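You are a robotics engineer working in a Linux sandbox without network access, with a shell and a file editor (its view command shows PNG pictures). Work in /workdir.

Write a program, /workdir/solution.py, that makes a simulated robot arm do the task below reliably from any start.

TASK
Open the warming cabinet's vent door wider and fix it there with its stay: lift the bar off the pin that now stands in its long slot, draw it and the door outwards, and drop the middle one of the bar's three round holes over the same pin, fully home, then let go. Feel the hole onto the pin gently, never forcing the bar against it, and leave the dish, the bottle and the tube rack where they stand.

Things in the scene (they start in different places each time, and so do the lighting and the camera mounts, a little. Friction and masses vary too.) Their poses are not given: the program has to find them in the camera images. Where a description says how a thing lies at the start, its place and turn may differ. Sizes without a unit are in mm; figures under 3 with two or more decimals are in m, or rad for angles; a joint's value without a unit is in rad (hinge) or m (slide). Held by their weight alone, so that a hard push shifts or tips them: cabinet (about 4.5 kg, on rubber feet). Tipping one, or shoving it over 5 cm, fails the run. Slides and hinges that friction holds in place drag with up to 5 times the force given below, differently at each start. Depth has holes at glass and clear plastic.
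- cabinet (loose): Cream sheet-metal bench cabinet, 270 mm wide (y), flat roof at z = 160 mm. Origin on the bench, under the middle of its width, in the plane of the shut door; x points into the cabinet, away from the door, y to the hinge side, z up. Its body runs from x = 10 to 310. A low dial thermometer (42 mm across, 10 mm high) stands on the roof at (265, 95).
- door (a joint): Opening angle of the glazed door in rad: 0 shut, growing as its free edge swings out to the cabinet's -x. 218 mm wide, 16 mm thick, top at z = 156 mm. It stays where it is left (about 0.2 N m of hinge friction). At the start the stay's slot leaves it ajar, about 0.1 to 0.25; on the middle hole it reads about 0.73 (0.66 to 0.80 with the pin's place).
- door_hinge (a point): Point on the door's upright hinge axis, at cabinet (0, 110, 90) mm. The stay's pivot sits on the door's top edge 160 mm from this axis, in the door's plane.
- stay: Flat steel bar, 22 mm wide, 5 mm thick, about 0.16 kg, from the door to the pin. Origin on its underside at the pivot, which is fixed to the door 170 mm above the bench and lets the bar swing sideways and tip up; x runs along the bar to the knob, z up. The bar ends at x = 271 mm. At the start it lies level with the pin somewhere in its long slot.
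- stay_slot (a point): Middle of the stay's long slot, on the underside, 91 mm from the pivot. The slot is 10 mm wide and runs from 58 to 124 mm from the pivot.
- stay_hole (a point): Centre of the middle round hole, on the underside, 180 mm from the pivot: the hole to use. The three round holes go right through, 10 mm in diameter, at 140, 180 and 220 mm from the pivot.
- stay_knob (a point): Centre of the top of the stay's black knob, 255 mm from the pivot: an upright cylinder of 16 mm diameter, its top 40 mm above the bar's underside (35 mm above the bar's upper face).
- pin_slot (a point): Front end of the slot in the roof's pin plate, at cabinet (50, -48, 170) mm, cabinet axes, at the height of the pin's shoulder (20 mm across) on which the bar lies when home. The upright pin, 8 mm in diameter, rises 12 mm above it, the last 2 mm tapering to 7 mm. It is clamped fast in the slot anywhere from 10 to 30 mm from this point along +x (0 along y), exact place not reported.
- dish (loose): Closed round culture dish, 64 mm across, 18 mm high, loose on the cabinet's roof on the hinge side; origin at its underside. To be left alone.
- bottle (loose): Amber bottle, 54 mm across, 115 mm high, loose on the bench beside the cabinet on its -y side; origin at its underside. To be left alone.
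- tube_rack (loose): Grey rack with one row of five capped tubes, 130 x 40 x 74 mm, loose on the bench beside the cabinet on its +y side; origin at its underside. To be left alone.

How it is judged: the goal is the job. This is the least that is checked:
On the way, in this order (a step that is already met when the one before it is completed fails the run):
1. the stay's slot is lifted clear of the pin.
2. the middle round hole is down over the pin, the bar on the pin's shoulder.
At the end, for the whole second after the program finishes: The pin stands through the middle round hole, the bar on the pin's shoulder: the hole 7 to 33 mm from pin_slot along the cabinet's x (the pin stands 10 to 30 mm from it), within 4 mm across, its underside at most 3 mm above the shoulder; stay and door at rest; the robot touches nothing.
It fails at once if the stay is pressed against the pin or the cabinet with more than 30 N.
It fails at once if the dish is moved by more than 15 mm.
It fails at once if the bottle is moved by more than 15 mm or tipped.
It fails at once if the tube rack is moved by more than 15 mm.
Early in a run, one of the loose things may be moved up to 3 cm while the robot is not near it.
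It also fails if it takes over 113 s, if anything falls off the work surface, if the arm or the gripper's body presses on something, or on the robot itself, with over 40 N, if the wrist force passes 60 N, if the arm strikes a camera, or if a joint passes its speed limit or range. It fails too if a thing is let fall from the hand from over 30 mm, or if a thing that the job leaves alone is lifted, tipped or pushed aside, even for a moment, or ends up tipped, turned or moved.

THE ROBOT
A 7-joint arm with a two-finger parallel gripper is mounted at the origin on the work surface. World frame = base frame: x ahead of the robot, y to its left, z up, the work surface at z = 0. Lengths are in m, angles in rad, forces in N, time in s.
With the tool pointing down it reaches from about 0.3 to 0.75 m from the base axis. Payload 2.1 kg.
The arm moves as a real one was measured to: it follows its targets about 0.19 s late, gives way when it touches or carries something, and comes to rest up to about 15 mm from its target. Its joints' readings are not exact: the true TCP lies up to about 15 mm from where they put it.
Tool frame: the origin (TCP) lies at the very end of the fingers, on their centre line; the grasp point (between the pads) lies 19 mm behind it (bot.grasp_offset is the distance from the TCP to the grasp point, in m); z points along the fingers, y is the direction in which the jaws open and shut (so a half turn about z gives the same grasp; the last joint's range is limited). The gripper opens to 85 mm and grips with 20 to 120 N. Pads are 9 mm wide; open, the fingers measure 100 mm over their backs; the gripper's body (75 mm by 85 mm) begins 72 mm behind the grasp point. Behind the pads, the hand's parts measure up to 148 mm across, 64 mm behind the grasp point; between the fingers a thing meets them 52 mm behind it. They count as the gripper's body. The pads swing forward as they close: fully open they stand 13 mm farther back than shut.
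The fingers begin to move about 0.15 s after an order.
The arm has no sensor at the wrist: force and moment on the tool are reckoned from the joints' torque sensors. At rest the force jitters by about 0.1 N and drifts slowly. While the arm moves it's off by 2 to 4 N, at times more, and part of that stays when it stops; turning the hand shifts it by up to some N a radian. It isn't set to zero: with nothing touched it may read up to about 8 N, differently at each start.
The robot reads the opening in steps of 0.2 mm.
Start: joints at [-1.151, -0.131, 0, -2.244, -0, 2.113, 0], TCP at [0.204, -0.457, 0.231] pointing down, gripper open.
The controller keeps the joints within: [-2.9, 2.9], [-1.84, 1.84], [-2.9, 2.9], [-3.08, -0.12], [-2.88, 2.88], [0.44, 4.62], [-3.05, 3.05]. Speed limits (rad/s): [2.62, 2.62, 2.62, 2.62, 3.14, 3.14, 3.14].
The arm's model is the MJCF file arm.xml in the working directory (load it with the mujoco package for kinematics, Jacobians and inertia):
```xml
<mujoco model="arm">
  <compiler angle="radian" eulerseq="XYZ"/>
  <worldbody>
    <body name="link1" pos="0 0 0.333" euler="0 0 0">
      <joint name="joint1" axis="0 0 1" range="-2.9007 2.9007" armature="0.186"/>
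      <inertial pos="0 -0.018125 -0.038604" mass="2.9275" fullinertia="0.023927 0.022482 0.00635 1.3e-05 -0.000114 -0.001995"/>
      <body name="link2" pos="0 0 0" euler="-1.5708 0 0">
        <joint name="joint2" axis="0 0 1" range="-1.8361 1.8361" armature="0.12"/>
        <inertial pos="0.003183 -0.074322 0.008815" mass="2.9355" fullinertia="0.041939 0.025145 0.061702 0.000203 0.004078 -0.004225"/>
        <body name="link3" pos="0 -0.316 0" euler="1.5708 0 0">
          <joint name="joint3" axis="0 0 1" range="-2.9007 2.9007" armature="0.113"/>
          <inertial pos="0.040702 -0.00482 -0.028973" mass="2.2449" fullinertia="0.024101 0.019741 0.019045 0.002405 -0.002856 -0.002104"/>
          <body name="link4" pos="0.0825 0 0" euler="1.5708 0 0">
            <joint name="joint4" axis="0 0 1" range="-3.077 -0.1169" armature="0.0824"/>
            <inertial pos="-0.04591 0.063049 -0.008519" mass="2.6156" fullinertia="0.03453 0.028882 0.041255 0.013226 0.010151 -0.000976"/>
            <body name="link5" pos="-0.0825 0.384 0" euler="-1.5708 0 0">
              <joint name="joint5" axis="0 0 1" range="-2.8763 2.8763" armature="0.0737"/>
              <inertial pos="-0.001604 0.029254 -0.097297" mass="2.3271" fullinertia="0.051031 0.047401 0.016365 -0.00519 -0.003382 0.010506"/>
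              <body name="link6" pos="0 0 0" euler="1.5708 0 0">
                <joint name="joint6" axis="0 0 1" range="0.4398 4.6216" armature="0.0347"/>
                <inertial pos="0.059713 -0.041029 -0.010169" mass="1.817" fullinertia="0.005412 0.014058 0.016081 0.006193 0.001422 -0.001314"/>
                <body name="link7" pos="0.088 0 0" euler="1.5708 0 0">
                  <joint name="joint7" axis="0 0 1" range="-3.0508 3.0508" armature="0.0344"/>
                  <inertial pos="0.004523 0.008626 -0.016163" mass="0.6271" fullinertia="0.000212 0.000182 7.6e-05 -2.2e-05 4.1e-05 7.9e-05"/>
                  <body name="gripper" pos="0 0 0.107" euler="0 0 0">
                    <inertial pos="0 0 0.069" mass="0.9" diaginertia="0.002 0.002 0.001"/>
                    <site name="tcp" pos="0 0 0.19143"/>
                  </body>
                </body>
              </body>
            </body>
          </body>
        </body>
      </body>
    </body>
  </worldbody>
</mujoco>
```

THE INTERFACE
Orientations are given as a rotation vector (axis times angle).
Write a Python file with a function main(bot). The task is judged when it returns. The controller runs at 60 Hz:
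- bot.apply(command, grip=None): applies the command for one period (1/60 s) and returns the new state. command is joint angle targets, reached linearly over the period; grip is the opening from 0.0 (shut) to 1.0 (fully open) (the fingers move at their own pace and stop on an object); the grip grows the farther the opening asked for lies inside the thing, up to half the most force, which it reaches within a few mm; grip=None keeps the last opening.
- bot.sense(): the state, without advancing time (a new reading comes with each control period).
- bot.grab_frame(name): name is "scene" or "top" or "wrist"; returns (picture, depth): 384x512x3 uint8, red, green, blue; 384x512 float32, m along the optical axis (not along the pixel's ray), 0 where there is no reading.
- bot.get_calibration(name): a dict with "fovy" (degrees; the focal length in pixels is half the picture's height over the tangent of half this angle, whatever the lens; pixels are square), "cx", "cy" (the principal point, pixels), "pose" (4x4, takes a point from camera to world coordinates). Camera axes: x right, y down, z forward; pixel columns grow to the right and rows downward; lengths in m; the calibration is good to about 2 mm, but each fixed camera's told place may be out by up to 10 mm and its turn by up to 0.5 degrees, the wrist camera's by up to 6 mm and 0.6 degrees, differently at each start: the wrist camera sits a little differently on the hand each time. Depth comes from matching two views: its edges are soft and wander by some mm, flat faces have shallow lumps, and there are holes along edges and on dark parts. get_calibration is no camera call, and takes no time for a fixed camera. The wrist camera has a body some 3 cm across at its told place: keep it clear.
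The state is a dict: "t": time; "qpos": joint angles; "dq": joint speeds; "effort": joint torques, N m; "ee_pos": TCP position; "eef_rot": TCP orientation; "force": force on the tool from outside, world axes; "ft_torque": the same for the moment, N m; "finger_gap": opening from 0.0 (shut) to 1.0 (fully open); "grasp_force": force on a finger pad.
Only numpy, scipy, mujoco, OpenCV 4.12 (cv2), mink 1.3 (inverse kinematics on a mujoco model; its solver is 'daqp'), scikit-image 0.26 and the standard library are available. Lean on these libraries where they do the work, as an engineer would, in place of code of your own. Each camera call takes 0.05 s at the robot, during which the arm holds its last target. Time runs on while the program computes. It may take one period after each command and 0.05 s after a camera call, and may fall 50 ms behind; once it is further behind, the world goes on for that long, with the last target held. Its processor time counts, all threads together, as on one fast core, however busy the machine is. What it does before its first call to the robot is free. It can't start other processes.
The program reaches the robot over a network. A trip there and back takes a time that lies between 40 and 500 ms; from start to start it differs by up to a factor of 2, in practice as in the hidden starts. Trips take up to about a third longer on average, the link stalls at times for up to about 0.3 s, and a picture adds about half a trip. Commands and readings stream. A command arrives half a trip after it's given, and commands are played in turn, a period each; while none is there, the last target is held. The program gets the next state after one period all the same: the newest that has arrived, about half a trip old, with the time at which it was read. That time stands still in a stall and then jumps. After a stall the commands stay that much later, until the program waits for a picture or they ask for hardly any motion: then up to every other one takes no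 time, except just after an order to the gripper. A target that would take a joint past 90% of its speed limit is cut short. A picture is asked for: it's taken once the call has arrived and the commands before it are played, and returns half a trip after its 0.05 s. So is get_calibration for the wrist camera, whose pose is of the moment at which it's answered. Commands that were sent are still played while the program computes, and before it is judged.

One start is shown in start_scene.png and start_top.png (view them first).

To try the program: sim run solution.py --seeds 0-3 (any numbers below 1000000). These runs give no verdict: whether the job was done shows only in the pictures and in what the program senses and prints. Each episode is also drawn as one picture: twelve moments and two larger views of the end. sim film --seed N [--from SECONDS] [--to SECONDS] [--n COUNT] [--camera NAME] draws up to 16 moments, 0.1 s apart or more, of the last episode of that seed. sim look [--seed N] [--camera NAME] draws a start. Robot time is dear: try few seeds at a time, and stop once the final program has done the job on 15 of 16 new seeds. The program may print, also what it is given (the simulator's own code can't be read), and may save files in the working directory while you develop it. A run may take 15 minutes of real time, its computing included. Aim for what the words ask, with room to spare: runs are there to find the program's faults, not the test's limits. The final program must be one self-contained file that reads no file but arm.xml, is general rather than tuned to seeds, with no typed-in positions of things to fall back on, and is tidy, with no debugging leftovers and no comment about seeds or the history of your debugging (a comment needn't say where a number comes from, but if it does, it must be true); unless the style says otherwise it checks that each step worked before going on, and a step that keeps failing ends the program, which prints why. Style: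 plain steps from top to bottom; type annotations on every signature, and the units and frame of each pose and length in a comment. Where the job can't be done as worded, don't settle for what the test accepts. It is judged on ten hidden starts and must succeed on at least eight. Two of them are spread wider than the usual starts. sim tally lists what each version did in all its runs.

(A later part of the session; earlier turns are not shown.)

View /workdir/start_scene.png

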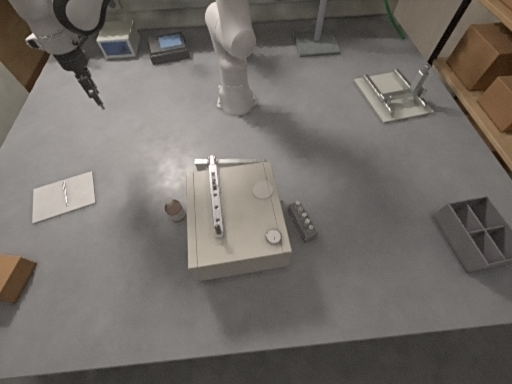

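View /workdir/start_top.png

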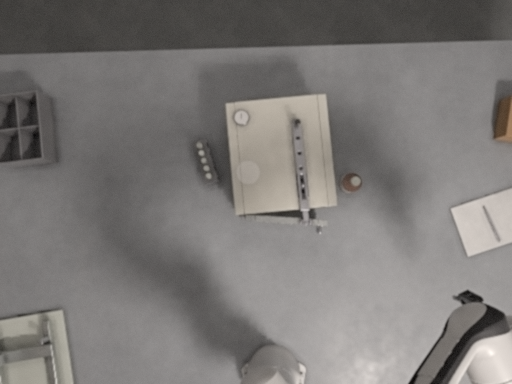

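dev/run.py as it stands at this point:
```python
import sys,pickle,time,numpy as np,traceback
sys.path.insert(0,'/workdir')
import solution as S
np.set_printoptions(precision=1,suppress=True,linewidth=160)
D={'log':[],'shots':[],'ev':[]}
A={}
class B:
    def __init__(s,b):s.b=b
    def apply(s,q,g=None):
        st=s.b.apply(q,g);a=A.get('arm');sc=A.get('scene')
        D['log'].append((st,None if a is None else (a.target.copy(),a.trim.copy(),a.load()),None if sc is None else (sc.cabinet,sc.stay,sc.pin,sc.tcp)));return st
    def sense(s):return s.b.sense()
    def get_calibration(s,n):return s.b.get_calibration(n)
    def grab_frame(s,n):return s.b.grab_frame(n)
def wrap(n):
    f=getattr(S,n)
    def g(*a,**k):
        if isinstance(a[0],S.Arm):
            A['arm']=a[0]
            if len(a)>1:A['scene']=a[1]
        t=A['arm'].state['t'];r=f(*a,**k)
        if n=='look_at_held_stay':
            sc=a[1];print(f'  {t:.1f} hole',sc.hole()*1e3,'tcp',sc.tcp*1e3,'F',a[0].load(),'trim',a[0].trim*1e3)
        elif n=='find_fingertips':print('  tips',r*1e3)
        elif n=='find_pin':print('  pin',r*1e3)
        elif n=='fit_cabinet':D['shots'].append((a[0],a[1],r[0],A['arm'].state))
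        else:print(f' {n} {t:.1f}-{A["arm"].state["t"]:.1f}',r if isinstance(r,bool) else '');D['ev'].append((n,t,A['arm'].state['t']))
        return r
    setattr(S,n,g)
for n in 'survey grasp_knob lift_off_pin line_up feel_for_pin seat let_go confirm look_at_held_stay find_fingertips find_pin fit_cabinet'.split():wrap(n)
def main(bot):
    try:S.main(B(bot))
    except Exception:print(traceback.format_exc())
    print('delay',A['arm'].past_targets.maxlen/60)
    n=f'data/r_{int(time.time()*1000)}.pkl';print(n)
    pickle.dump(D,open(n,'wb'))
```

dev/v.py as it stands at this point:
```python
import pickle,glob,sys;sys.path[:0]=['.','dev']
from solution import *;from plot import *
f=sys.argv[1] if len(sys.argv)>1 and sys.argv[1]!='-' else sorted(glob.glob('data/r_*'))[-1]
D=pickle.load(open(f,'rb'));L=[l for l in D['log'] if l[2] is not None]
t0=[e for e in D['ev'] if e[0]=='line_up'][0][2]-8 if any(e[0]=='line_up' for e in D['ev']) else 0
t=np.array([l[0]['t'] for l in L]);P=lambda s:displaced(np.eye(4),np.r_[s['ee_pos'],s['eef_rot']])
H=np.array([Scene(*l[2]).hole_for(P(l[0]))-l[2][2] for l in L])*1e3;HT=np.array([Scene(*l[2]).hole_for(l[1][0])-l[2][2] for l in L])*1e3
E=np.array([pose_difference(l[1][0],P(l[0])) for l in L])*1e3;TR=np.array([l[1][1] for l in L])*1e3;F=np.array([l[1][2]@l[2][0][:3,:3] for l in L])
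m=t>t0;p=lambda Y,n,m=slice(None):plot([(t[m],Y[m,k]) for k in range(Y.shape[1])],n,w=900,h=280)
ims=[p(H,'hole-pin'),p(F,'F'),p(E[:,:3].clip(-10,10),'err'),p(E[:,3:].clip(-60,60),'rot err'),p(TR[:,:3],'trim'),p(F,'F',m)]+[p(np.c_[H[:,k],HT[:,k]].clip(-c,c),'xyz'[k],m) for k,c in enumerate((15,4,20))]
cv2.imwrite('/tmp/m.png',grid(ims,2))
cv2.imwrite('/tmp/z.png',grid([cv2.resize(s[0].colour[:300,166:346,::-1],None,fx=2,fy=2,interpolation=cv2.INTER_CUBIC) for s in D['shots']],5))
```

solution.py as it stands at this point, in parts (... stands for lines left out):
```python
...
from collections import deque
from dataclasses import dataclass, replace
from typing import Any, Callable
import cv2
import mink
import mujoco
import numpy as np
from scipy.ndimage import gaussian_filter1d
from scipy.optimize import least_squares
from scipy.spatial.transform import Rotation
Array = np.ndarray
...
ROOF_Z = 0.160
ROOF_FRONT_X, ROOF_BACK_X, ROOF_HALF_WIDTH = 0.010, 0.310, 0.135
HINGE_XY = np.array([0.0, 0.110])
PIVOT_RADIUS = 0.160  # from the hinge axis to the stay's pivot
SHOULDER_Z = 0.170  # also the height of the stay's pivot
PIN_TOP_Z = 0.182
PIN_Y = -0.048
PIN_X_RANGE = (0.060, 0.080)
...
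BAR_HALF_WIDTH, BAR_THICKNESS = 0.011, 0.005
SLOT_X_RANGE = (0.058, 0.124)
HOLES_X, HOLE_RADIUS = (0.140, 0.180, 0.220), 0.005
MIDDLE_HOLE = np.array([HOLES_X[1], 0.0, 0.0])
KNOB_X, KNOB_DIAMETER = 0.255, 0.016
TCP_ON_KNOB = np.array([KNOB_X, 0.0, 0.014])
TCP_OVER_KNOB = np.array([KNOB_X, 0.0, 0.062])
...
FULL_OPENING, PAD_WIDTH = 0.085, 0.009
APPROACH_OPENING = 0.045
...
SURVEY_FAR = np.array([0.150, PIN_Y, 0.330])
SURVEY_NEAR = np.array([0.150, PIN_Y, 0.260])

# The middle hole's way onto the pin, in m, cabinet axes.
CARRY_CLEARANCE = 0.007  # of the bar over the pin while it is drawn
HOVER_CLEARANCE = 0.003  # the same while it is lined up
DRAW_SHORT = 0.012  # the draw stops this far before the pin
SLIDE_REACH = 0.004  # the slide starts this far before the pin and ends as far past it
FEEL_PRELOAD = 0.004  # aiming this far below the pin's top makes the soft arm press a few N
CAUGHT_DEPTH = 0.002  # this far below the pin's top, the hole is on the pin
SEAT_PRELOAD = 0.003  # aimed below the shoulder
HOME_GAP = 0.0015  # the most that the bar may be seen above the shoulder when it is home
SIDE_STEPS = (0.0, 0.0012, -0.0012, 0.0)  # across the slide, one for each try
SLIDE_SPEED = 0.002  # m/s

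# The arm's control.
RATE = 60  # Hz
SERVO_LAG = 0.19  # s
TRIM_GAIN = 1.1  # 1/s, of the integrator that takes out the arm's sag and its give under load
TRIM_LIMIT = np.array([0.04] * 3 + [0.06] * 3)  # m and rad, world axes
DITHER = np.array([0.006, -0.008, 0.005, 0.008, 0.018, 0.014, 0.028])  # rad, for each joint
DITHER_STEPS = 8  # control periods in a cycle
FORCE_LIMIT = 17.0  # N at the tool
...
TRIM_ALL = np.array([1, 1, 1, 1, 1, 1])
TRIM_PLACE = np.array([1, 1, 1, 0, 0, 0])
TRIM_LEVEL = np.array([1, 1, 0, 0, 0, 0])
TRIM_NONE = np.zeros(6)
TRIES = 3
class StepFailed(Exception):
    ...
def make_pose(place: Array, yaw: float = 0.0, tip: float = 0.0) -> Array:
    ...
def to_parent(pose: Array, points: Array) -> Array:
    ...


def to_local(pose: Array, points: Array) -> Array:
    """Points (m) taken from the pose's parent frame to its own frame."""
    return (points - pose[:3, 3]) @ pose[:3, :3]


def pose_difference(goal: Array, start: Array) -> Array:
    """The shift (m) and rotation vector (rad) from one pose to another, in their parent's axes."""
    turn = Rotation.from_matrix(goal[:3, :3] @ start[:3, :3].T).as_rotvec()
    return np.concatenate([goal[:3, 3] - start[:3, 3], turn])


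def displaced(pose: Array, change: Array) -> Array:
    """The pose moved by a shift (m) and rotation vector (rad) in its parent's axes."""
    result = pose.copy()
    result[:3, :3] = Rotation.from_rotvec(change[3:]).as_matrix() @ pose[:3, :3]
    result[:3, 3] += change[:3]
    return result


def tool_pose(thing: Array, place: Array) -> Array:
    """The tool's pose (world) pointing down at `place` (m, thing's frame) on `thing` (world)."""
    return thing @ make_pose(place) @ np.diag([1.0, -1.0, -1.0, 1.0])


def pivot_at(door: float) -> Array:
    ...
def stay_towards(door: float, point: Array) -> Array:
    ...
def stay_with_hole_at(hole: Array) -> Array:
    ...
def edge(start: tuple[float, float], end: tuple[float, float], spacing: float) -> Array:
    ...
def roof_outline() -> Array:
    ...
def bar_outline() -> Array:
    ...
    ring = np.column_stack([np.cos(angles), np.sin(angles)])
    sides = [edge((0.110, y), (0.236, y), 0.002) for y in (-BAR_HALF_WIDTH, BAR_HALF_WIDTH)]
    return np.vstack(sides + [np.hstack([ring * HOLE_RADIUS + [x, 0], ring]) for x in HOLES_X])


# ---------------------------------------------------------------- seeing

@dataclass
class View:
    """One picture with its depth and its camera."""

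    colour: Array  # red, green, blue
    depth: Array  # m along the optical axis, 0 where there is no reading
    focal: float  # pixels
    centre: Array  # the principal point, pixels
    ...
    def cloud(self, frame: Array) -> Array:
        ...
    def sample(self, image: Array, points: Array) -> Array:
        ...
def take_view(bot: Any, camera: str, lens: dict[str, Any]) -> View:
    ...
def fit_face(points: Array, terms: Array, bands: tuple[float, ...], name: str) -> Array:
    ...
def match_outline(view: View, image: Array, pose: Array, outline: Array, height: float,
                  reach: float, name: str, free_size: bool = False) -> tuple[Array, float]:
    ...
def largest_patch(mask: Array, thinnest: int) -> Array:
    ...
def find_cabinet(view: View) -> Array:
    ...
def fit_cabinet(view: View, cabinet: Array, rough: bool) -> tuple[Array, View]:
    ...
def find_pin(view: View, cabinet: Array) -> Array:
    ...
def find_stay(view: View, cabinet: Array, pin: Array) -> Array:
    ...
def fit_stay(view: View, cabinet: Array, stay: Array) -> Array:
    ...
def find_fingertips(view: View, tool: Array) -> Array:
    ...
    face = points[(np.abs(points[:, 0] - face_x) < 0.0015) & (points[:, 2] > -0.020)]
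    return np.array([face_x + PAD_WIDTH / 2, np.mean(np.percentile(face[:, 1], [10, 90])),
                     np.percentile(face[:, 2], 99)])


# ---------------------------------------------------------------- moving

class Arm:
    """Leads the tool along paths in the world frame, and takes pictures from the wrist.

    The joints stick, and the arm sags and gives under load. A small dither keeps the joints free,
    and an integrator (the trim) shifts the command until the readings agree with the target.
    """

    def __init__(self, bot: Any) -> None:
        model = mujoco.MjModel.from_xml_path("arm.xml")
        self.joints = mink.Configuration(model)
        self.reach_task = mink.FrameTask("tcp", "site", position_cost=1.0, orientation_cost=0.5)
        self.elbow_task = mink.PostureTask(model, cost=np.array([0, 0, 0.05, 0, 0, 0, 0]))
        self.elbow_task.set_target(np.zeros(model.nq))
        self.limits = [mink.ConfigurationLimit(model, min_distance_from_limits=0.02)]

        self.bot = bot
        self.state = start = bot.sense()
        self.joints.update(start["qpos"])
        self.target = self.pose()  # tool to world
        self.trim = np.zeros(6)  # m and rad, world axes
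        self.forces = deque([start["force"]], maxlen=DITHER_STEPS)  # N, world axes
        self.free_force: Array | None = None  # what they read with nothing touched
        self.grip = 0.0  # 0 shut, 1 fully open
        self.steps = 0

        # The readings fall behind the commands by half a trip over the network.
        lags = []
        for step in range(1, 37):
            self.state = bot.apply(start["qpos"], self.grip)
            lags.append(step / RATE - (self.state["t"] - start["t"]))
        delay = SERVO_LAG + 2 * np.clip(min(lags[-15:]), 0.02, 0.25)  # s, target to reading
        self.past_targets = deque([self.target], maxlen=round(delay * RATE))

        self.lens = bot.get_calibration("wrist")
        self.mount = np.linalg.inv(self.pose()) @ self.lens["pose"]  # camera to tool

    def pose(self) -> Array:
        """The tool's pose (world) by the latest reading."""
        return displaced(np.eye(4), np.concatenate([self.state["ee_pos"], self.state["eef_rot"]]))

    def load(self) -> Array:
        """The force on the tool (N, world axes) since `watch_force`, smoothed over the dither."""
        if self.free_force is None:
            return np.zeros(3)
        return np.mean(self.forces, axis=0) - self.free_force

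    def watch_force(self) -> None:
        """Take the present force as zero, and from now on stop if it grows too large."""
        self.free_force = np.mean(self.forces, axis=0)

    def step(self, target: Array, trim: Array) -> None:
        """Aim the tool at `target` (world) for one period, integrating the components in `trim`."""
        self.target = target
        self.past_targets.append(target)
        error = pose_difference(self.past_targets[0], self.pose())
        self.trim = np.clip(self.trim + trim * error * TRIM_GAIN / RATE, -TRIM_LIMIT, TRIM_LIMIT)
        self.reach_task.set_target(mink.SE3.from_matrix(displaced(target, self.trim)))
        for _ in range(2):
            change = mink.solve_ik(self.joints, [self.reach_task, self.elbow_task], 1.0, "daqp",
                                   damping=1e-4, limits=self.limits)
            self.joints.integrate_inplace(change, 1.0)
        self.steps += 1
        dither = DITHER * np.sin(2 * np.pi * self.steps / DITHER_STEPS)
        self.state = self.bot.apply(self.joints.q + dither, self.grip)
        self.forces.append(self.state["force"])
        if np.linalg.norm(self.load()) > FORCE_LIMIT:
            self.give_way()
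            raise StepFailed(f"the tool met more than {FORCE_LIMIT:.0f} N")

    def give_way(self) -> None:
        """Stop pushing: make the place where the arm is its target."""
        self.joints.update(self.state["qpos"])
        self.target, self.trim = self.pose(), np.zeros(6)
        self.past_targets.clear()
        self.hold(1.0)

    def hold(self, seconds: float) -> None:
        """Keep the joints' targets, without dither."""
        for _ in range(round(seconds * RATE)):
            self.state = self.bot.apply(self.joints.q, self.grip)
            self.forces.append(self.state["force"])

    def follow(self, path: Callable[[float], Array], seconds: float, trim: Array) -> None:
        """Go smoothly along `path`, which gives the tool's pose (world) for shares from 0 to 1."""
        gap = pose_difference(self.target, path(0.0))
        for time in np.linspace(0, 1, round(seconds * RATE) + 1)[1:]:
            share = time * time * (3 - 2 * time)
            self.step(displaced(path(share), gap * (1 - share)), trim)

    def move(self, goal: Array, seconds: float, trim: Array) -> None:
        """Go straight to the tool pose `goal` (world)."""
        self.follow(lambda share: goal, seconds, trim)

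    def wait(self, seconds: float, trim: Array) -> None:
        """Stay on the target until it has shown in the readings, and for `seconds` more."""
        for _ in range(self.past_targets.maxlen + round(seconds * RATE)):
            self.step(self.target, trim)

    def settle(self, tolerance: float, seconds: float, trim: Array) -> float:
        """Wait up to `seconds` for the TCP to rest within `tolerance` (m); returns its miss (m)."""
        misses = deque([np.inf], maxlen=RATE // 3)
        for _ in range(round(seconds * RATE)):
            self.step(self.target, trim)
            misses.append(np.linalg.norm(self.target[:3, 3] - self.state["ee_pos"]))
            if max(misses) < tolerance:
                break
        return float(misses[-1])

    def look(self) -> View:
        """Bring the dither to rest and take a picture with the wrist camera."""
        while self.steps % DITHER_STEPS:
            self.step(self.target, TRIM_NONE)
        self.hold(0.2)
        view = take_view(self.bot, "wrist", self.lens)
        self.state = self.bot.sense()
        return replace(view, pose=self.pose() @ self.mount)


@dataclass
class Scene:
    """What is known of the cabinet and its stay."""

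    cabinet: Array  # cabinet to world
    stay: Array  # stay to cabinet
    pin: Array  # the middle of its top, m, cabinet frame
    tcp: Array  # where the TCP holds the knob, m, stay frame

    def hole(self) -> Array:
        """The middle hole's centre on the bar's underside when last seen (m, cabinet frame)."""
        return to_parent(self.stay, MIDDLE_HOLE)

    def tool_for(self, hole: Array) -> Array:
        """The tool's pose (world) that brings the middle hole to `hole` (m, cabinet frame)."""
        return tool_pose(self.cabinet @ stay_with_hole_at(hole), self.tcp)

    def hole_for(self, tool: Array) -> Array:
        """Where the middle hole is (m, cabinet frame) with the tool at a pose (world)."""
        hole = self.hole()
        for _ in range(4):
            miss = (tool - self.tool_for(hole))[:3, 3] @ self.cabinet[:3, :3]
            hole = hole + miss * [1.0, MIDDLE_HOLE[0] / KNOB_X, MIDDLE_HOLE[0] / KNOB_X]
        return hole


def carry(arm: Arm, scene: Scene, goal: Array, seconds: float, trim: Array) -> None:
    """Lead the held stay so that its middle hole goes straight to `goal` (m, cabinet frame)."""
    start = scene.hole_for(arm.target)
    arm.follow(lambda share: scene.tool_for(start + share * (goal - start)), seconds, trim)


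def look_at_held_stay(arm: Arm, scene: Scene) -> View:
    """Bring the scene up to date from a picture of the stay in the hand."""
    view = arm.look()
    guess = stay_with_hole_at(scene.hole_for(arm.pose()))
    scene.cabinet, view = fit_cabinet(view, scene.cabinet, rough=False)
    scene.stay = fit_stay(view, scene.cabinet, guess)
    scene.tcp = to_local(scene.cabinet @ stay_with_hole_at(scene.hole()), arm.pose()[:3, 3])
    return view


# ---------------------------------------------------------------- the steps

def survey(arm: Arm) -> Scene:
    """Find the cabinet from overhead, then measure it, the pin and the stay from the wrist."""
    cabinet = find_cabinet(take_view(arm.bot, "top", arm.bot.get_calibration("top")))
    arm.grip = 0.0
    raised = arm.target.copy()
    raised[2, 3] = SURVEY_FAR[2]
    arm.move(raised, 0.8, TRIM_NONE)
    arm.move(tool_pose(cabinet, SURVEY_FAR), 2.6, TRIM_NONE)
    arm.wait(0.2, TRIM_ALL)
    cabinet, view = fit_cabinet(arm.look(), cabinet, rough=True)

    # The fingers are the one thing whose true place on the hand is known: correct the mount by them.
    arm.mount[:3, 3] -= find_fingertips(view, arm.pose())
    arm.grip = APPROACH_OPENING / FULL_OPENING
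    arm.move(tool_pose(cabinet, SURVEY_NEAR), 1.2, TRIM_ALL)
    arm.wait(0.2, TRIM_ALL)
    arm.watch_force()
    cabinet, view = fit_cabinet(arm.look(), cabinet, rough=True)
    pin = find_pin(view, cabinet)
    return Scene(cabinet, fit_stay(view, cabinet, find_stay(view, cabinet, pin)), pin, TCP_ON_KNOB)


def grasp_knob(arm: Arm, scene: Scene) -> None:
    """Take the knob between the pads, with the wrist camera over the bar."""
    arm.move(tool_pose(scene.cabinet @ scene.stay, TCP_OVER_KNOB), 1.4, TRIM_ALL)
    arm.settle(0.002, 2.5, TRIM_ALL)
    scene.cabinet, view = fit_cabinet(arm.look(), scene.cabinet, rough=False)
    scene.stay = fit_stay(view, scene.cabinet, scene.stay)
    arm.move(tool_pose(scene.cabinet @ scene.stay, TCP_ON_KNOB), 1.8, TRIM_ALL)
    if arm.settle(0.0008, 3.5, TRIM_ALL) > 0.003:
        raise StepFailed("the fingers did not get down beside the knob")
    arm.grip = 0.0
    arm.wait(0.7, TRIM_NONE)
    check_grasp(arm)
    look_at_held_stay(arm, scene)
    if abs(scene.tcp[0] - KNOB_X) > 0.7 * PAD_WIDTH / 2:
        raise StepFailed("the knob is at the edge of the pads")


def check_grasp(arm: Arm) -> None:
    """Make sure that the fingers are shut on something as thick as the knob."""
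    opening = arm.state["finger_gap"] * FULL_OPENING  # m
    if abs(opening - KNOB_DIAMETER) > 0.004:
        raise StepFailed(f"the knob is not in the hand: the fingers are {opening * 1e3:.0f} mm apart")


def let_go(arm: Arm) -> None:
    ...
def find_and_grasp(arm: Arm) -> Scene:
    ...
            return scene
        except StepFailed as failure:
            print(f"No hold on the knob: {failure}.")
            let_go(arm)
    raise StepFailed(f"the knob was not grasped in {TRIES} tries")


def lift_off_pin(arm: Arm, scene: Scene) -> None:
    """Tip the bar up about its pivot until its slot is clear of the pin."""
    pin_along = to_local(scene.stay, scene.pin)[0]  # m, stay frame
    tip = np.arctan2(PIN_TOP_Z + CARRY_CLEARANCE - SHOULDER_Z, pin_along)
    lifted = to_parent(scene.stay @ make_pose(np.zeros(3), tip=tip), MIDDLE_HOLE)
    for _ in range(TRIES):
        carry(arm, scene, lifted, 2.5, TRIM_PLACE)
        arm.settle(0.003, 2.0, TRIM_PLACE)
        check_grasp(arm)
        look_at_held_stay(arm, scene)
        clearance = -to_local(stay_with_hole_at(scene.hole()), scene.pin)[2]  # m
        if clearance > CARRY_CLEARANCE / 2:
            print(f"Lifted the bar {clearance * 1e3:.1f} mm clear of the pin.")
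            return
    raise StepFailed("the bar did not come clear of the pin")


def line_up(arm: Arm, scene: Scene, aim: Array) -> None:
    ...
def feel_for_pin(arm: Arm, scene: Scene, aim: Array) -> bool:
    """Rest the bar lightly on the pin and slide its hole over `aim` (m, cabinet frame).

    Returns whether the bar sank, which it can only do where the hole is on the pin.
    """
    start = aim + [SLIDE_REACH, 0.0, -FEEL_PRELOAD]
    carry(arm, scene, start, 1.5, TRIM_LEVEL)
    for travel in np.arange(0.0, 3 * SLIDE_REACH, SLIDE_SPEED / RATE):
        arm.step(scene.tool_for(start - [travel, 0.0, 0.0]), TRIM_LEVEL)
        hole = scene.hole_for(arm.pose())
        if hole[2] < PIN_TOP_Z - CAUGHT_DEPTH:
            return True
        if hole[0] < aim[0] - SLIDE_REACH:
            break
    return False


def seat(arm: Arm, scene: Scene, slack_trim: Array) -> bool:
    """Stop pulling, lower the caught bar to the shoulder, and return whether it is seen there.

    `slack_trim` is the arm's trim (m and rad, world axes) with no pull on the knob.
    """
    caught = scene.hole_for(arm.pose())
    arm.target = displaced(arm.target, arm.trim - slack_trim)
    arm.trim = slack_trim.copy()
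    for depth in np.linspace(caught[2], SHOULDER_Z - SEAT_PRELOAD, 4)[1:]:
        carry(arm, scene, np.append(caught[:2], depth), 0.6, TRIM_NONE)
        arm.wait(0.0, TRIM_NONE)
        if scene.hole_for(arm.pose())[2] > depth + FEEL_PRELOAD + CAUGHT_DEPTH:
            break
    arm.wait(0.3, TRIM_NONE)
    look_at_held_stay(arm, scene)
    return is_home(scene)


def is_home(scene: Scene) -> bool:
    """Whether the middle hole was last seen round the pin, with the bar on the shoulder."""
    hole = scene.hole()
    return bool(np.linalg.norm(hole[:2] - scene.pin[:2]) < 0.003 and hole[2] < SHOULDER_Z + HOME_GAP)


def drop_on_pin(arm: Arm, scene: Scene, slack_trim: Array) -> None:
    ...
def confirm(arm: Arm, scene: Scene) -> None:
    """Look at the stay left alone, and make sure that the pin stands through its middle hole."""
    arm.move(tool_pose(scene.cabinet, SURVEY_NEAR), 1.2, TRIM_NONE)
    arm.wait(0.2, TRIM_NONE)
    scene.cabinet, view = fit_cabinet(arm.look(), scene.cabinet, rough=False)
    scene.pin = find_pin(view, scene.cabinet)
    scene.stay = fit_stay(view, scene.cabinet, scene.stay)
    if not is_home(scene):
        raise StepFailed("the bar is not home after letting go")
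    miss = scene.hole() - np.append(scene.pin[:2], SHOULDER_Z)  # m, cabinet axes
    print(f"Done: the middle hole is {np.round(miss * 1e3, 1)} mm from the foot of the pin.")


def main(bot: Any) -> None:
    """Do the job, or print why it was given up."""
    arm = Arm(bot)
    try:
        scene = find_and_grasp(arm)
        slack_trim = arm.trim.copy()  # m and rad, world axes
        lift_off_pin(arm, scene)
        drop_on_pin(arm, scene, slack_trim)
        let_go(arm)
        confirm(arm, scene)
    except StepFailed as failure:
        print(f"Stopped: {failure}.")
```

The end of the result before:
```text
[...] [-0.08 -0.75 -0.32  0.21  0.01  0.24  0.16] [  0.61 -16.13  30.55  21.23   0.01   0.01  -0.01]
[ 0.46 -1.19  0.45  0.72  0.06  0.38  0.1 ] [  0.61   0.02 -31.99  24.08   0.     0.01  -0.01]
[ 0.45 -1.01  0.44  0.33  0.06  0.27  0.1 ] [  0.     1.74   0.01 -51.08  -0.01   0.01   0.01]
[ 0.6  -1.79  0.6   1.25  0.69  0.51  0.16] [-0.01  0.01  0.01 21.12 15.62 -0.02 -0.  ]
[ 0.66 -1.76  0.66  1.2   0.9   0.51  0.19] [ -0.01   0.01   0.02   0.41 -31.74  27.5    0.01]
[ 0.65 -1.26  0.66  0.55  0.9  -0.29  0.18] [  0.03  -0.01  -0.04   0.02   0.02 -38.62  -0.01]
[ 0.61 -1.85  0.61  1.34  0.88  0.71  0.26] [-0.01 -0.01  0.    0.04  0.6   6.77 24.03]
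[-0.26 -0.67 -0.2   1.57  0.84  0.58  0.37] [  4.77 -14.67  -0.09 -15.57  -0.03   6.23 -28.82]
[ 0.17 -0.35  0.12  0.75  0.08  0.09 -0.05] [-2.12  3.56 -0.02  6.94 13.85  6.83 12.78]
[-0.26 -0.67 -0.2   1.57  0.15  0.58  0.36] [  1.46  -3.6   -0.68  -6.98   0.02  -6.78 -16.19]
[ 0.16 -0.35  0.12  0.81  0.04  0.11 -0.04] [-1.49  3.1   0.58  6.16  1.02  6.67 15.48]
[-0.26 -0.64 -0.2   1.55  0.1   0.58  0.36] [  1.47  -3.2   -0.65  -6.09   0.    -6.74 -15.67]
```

```bash
cd /workdir; cat > dev/edit1.py <<'E'
s=open('solution.py').read()
def between(a,b,new):
    global s
    i=s.index(a);j=s.index(b,i);s=s[:i]+new+s[j:]
between("# The arm's control.","TRIES = 3",'''# The arm's servo and joints, fitted to recordings of its motion.
RATE = 60  # Hz
SERVO_LAG = 0.22  # s
JOINT_STIFFNESS = np.array([40.0, 30.0, 50.0, 25.0, 35.0, 25.0, 10.0])  # N m/rad
FLANGE_STIFFNESS = np.array([400.0] * 3 + [15.0] * 3)  # N/m and N m/rad
JOINT_FRICTION = np.array([0.70, 1.08, 0.64, 0.84, 0.88, 0.60, 0.40])  # N m
JOINT_BIAS = np.array([0.15, -1.32, 0.13, 0.53, 0.02, 0.10, -0.04])  # N m

# The arm's control.
FRICTION_SHARE = 0.95  # cancelling less than all of it, a held command can never overshoot
FRICTION_BAND = 0.0005  # rad of a joint's error at which its friction is cancelled in full
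DITHER_STEPS = 12  # control periods in a cycle
TRIM_GAIN = np.array([330.0, 330.0, 550.0])  # N/s for each m of error, world axes
TRIM_LIMIT = 12.0  # N along each axis
FORCE_LIMIT = 17.0  # N at the tool
''')
between("def pose_difference","def tool_pose",'''def pose_difference(goal: Array, start: Array) -> Array:
    """The shift (m) and rotation vector (rad) from one pose to another, in their parent's axes."""
    turn = Rotation.from_matrix(goal[:3, :3] @ start[:3, :3].T).as_rotvec()
    return np.concatenate([goal[:3, 3] - start[:3, 3], turn])


def displaced(pose: Array, change: Array) -> Array:
    """The pose moved by a shift (m) and rotation vector (rad) in its parent's axes."""
    result = pose.copy()
    result[:3, :3] = Rotation.from_rotvec(change[3:]).as_matrix() @ pose[:3, :3]
    result[:3, 3] += change[:3]
    return result


''')
between("class Arm:","@dataclass\nclass Scene",'''class Arm:
    """Leads the tool along paths in the world frame, and takes pictures from the wrist.

    The arm is a soft spring with sticky joints. Each command is therefore offset, so that the
    spring cancels the joints' friction and adds a force at the TCP (the trim) that carries the load.
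    """

    def __init__(self, bot: Any) -> None:
        model = mujoco.MjModel.from_xml_path("arm.xml")
        self.joints = mink.Configuration(model)
        self.reach_task = mink.FrameTask("tcp", "site", position_cost=1.0, orientation_cost=0.5)
        self.elbow_task = mink.PostureTask(model, cost=np.array([0, 0, 0.05, 0, 0, 0, 0]))
        self.elbow_task.set_target(np.zeros(model.nq))
        self.limits = [mink.ConfigurationLimit(model, min_distance_from_limits=0.06)]

        self.bot = bot
        self.state = start = bot.sense()
        self.joints.update(start["qpos"])
        self.target = self.pose()  # tool to world
        self.trim = np.zeros(3)  # N, world axes
        self.forces = deque([start["force"]], maxlen=DITHER_STEPS)  # N, world axes
        self.free_force: Array | None = None  # what they read with nothing touched
        self.grip = 0.0  # 0 shut, 1 fully open

        # The readings fall behind the commands by half a trip over the network.
        lags = []
        for step in range(1, 37):
            self.send(np.zeros(7))
            lags.append(step / RATE - (self.state["t"] - start["t"]))
        self.delay = SERVO_LAG + 2 * np.clip(min(lags[-15:]), 0.02, 0.25)  # s, target to reading

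        self.lens = bot.get_calibration("wrist")
        self.mount = np.linalg.inv(self.pose()) @ self.lens["pose"]  # camera to tool

    def pose(self) -> Array:
        """The tool's pose (world) by the latest reading."""
        return displaced(np.eye(4), np.concatenate([self.state["ee_pos"], self.state["eef_rot"]]))

    def miss(self) -> Array:
        """The way from the TCP to its target (m, world axes)."""
        return self.target[:3, 3] - self.state["ee_pos"]

    def load(self) -> Array:
        """The smoothed force on the tool (N, world axes), counted from `watch_force`."""
        if self.free_force is None:
            return np.zeros(3)
        return np.mean(self.forces, axis=0) - self.free_force

    def watch_force(self) -> None:
        """Take the present force as zero, and from now on stop if it grows too large."""
        self.free_force = np.mean(self.forces, axis=0)

    def send(self, directions: Array) -> None:
        """Command the joints for one period, cancelling their friction in `directions` (-1 to 1)."""
        model, data = self.joints.model, self.joints.data
        flange, tcp = np.zeros((6, 7)), np.zeros((3, 7))
        mujoco.mj_jacBody(model, data, flange[:3], flange[3:], model.body("gripper").id)
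        mujoco.mj_jacSite(model, data, tcp, None, model.site("tcp").id)
        stiffness = np.diag(JOINT_STIFFNESS) + flange.T @ np.diag(FLANGE_STIFFNESS) @ flange
        torque = JOINT_BIAS + FRICTION_SHARE * JOINT_FRICTION * directions + tcp.T @ self.trim
        self.state = self.bot.apply(self.joints.q + np.linalg.solve(stiffness, torque), self.grip)
        self.forces.append(self.state["force"])

    def step(self, target: Array, directions: Array | None = None) -> None:
        """Aim the tool at `target` (world) for one period.

        Friction is cancelled in the given `directions`, or else the way each joint has to go.
        """
        self.target = target
        self.reach_task.set_target(mink.SE3.from_matrix(target))
        for _ in range(2):
            change = mink.solve_ik(self.joints, [self.reach_task, self.elbow_task], 1.0, "daqp",
                                   damping=1e-4, limits=self.limits)
            self.joints.integrate_inplace(change, 1.0)
        if directions is None:
            directions = np.clip((self.joints.q - self.state["qpos"]) / FRICTION_BAND, -1, 1)
        self.send(directions)
        if np.linalg.norm(self.load()) > FORCE_LIMIT:
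            self.give_way()
            raise StepFailed(f"the tool met more than {FORCE_LIMIT:.0f} N")

    def integrate(self, miss: Array) -> None:
        """Grow the trim for one period so as to take out `miss` (m, world axes)."""
        self.trim = np.clip(self.trim + TRIM_GAIN * miss / RATE, -TRIM_LIMIT, TRIM_LIMIT)

    def give_way(self) -> None:
        """Stop pushing: make the place where the arm is its target."""
        self.joints.update(self.state["qpos"])
        self.target, self.trim = self.pose(), np.zeros(3)
        self.hold(1.0)

    def hold(self, seconds: float) -> None:
        """Keep the target and let the joints stick."""
        for _ in range(round(seconds * RATE)):
            self.send(np.zeros(7))

    def follow(self, path: Callable[[float], Array], seconds: float) -> None:
        """Go smoothly along `path`, which gives the tool's pose (world) for shares from 0 to 1."""
        gap = pose_difference(self.target, path(0.0))
        for time in np.linspace(0, 1, round(seconds * RATE) + 1)[1:]:
            share = time * time * (3 - 2 * time)
            self.step(displaced(path(share), gap * (1 - share)))
        for _ in range(round(self.delay * RATE)):
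            self.step(self.target)

    def move(self, goal: Array, seconds: float) -> None:
        """Go straight to the tool pose `goal` (world)."""
        self.follow(lambda share: goal, seconds)

    def settle(self, tolerance: float, seconds: float) -> float:
        """Trim for up to `seconds`, until the TCP is within `tolerance`; returns its miss (m)."""
        misses = deque([np.inf], maxlen=RATE // 4)
        for _ in range(round(seconds * RATE)):
            self.integrate(self.miss())
            self.step(self.target)
            misses.append(float(np.linalg.norm(self.miss())))
            if max(misses) < tolerance:
                break
        return misses[-1]

    def set_opening(self, opening: float) -> float:
        """Move the fingers to `opening` (m) and return how far apart they stop (m)."""
        self.grip = opening / FULL_OPENING
        self.hold(self.delay + 0.6)
        return self.opening()

    def opening(self) -> float:
        """How far apart the fingers are (m)."""
        return self.state["finger_gap"] * FULL_OPENING

    def look(self) -> View:
        """Come to rest and take a picture with the wrist camera."""
        self.hold(0.2)
        view = take_view(self.bot, "wrist", self.lens)
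        self.state = self.bot.sense()
        return replace(view, pose=self.pose() @ self.mount)


''')
between("def carry(","def look_at_held_stay",'''def carry(arm: Arm, scene: Scene, goal: Array, seconds: float) -> None:
    """Lead the held stay so that its middle hole goes straight to `goal` (m, cabinet frame)."""
    start = scene.hole_for(arm.target)
    arm.follow(lambda share: scene.tool_for(start + share * (goal - start)), seconds)


''')
between("def survey(","    # The fingers are the one",'''def survey(arm: Arm, cabinet: Array) -> Scene:
    """Measure the cabinet, the pin and the stay from above the cabinet's rough pose (world)."""
    arm.grip = 0.0
    raised = arm.target.copy()
    raised[2, 3] = SURVEY_FAR[2]
    arm.move(raised, 0.7)
    arm.move(tool_pose(cabinet, SURVEY_FAR), 2.6)
    cabinet, view = fit_cabinet(arm.look(), cabinet, rough=True)

''')
s=s.replace('''SURVEY_NEAR), 1.2, TRIM_ALL)
    arm.wait(0.2, TRIM_ALL)
    arm.watch_force()
    cabinet, view = fit_cabinet(arm.look(), cabinet, rough=True)
''','''SURVEY_NEAR), 1.2)
    cabinet, view = fit_cabinet(arm.look(), cabinet, rough=True)
    arm.watch_force()
''')
s=s.replace('''    arm.grip = 0.0
    arm.wait(0.7, TRIM_NONE)
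''','''    arm.set_opening(0.0)
''')
between('    opening = arm.state["finger_gap"]',"def lift_off_pin",'''    if abs(arm.opening() - KNOB_DIAMETER) > 0.004:
        raise StepFailed(f"the fingers are {arm.opening() * 1e3:.0f} mm apart, not on the knob")


def let_go(arm: Arm) -> None:
    """Open the fingers and rise clear of the knob."""
    if arm.set_opening(APPROACH_OPENING) < 2 * KNOB_DIAMETER:
        raise StepFailed("the fingers did not open")
    rise = TCP_OVER_KNOB - TCP_ON_KNOB
    arm.move(displaced(arm.target, np.append(rise, np.zeros(3))), 1.2)


def find_and_grasp(arm: Arm) -> Scene:
    """Find the cabinet from overhead, survey it and grasp the knob, trying again if need be."""
    cabinet = find_cabinet(take_view(arm.bot, "top", arm.bot.get_calibration("top")))
    for _ in range(TRIES):
        try:
            scene = survey(arm, cabinet)
            grasp_knob(arm, scene)
            return scene
        except StepFailed as failure:
            print(f"No hold on the knob: {failure}.")
            let_go(arm)
    raise StepFailed(f"the knob was not grasped in {TRIES} tries")


''')
between("    start = aim + [SLIDE_REACH, 0.0, -FEEL","def is_home",'''    start = aim + [SLIDE_REACH, 0.0, -FEEL_PRELOAD]
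    carry(arm, scene, start, 1.2)
    for step, travel in enumerate(np.arange(0.0, 4 * SLIDE_REACH, SLIDE_SPEED / RATE)):
        hole = scene.hole_for(arm.pose())
        if hole[2] < PIN_TOP_Z - CAUGHT_DEPTH:
            return True
        if hole[0] < aim[0] - SLIDE_REACH:
            break
        # Only the level part of the miss is trimmed, and a dither leaves the joints free either way.
        goal = start - [travel, 0.0, 0.0]
        arm.integrate(scene.cabinet[:3, :2] @ (goal - hole)[:2])
        arm.step(scene.tool_for(goal), np.full(7, 1 if step % DITHER_STEPS < DITHER_STEPS / 2 else -1))
    return False


def seat(arm: Arm, scene: Scene, slack_trim: Array) -> bool:
    """Stop pulling, lower the caught bar to the shoulder, and return whether it is seen there.

    `slack_trim` is the arm's trim (N, world axes) with no pull on the knob.
    """
    caught = scene.hole_for(arm.pose())
    arm.trim = np.append(slack_trim[:2], arm.trim[2])
    for height in np.linspace(caught[2], SHOULDER_Z - SEAT_PRELOAD, 4)[1:]:
        carry(arm, scene, np.append(caught[:2], height), 0.5)
        if scene.hole_for(arm.pose())[2] > height + FEEL_PRELOAD + CAUGHT_DEPTH:
            break
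    look_at_held_stay(arm, scene)
    return is_home(scene)


''')
s=s.replace("    arm.wait(0.2, TRIM_NONE)\n","")
for k in("ALL","NONE","PLACE","LEVEL"):s=s.replace(f", TRIM_{k})",")")
s=s.replace("arm.trim.copy()  # m and rad, world axes","arm.trim.copy()  # N, world axes").replace("SLIDE_REACH = 0.004","SLIDE_REACH = 0.003")
open('solution.py','w').write(s)
E
python dev/edit1.py; sed -i "s/a\[0\].trim\*1e3/a[0].trim/; s/A\['arm'\].past_targets.maxlen\/60/A['arm'].delay/; s/if len(a)>1:A/if len(a)>1 and isinstance(a[1],S.Scene):A/" dev/run.py; sed -i 's/for l in L\])\*1e3;F=/for l in L]);F=/' dev/v.py
sim run dev/run.py --seeds 2; python dev/v.py
```

View /tmp/m.png

View /tmp/z.png

```text
seed 2: ran (41.26 s, 0.38 s of it while the program computed)
  peaks (forces smoothed over 0.04 s; joint_speed as a share of its limit): {'wrist_N': 1.87, 'joint_speed': 0.19}
  printed:
      tips [ 3.8 -0.2  0.3]
      pin [ 74.4 -48.7 182. ]
     survey 0.5-8.7 
      15.3 hole [151.1 -51.3 170.1] tcp [255.9   0.   14.2] F [-0.1  0.9  0.8] trim [ 0.1 -0.   0.1]
     grasp_knob 8.7-16.1 
      19.3 hole [148.6 -51.6 202.1] tcp [256.2  -0.   13.9] F [ 1.   1.3 -2.5] trim [-0.1  0.   0.2]
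    Lifted the bar 6.5 mm clear of the pin.
     lift_off_pin 16.1-20.0 
      25.5 hole [ 87.7 -48.8 188.3] tcp [255.7   0.2  13.9] F [ 2.6 -1.3  0.6] trim [-0.6  0.4  0.3]
      30.6 hole [ 78.9 -48.7 184.7] tcp [255.7   0.4  13.7] F [ 2.5 -1.4 -0.3] trim [-1.1  0.7  0.8]
    Lined up to [ 1.5 -0.7 -0.3] mm.
      33.5 hole [ 77.7 -48.1 184.8] tcp [255.6   0.2  13.7] F [ 2.  -1.8 -0.6] trim [-1.1  0.7  0.8]
    Lined up to [ 0.3 -0.1 -0.2] mm.
     line_up 20.0-34.2 
     feel_for_pin 34.2-36.0 True
    Stopped: the roof's outline was not found.
    delay 0.5034000000000001
    data/r_1799214477363.pkl
seed 2 drawn, picture: /workdir/pics/film_5_2.png
1 run
```

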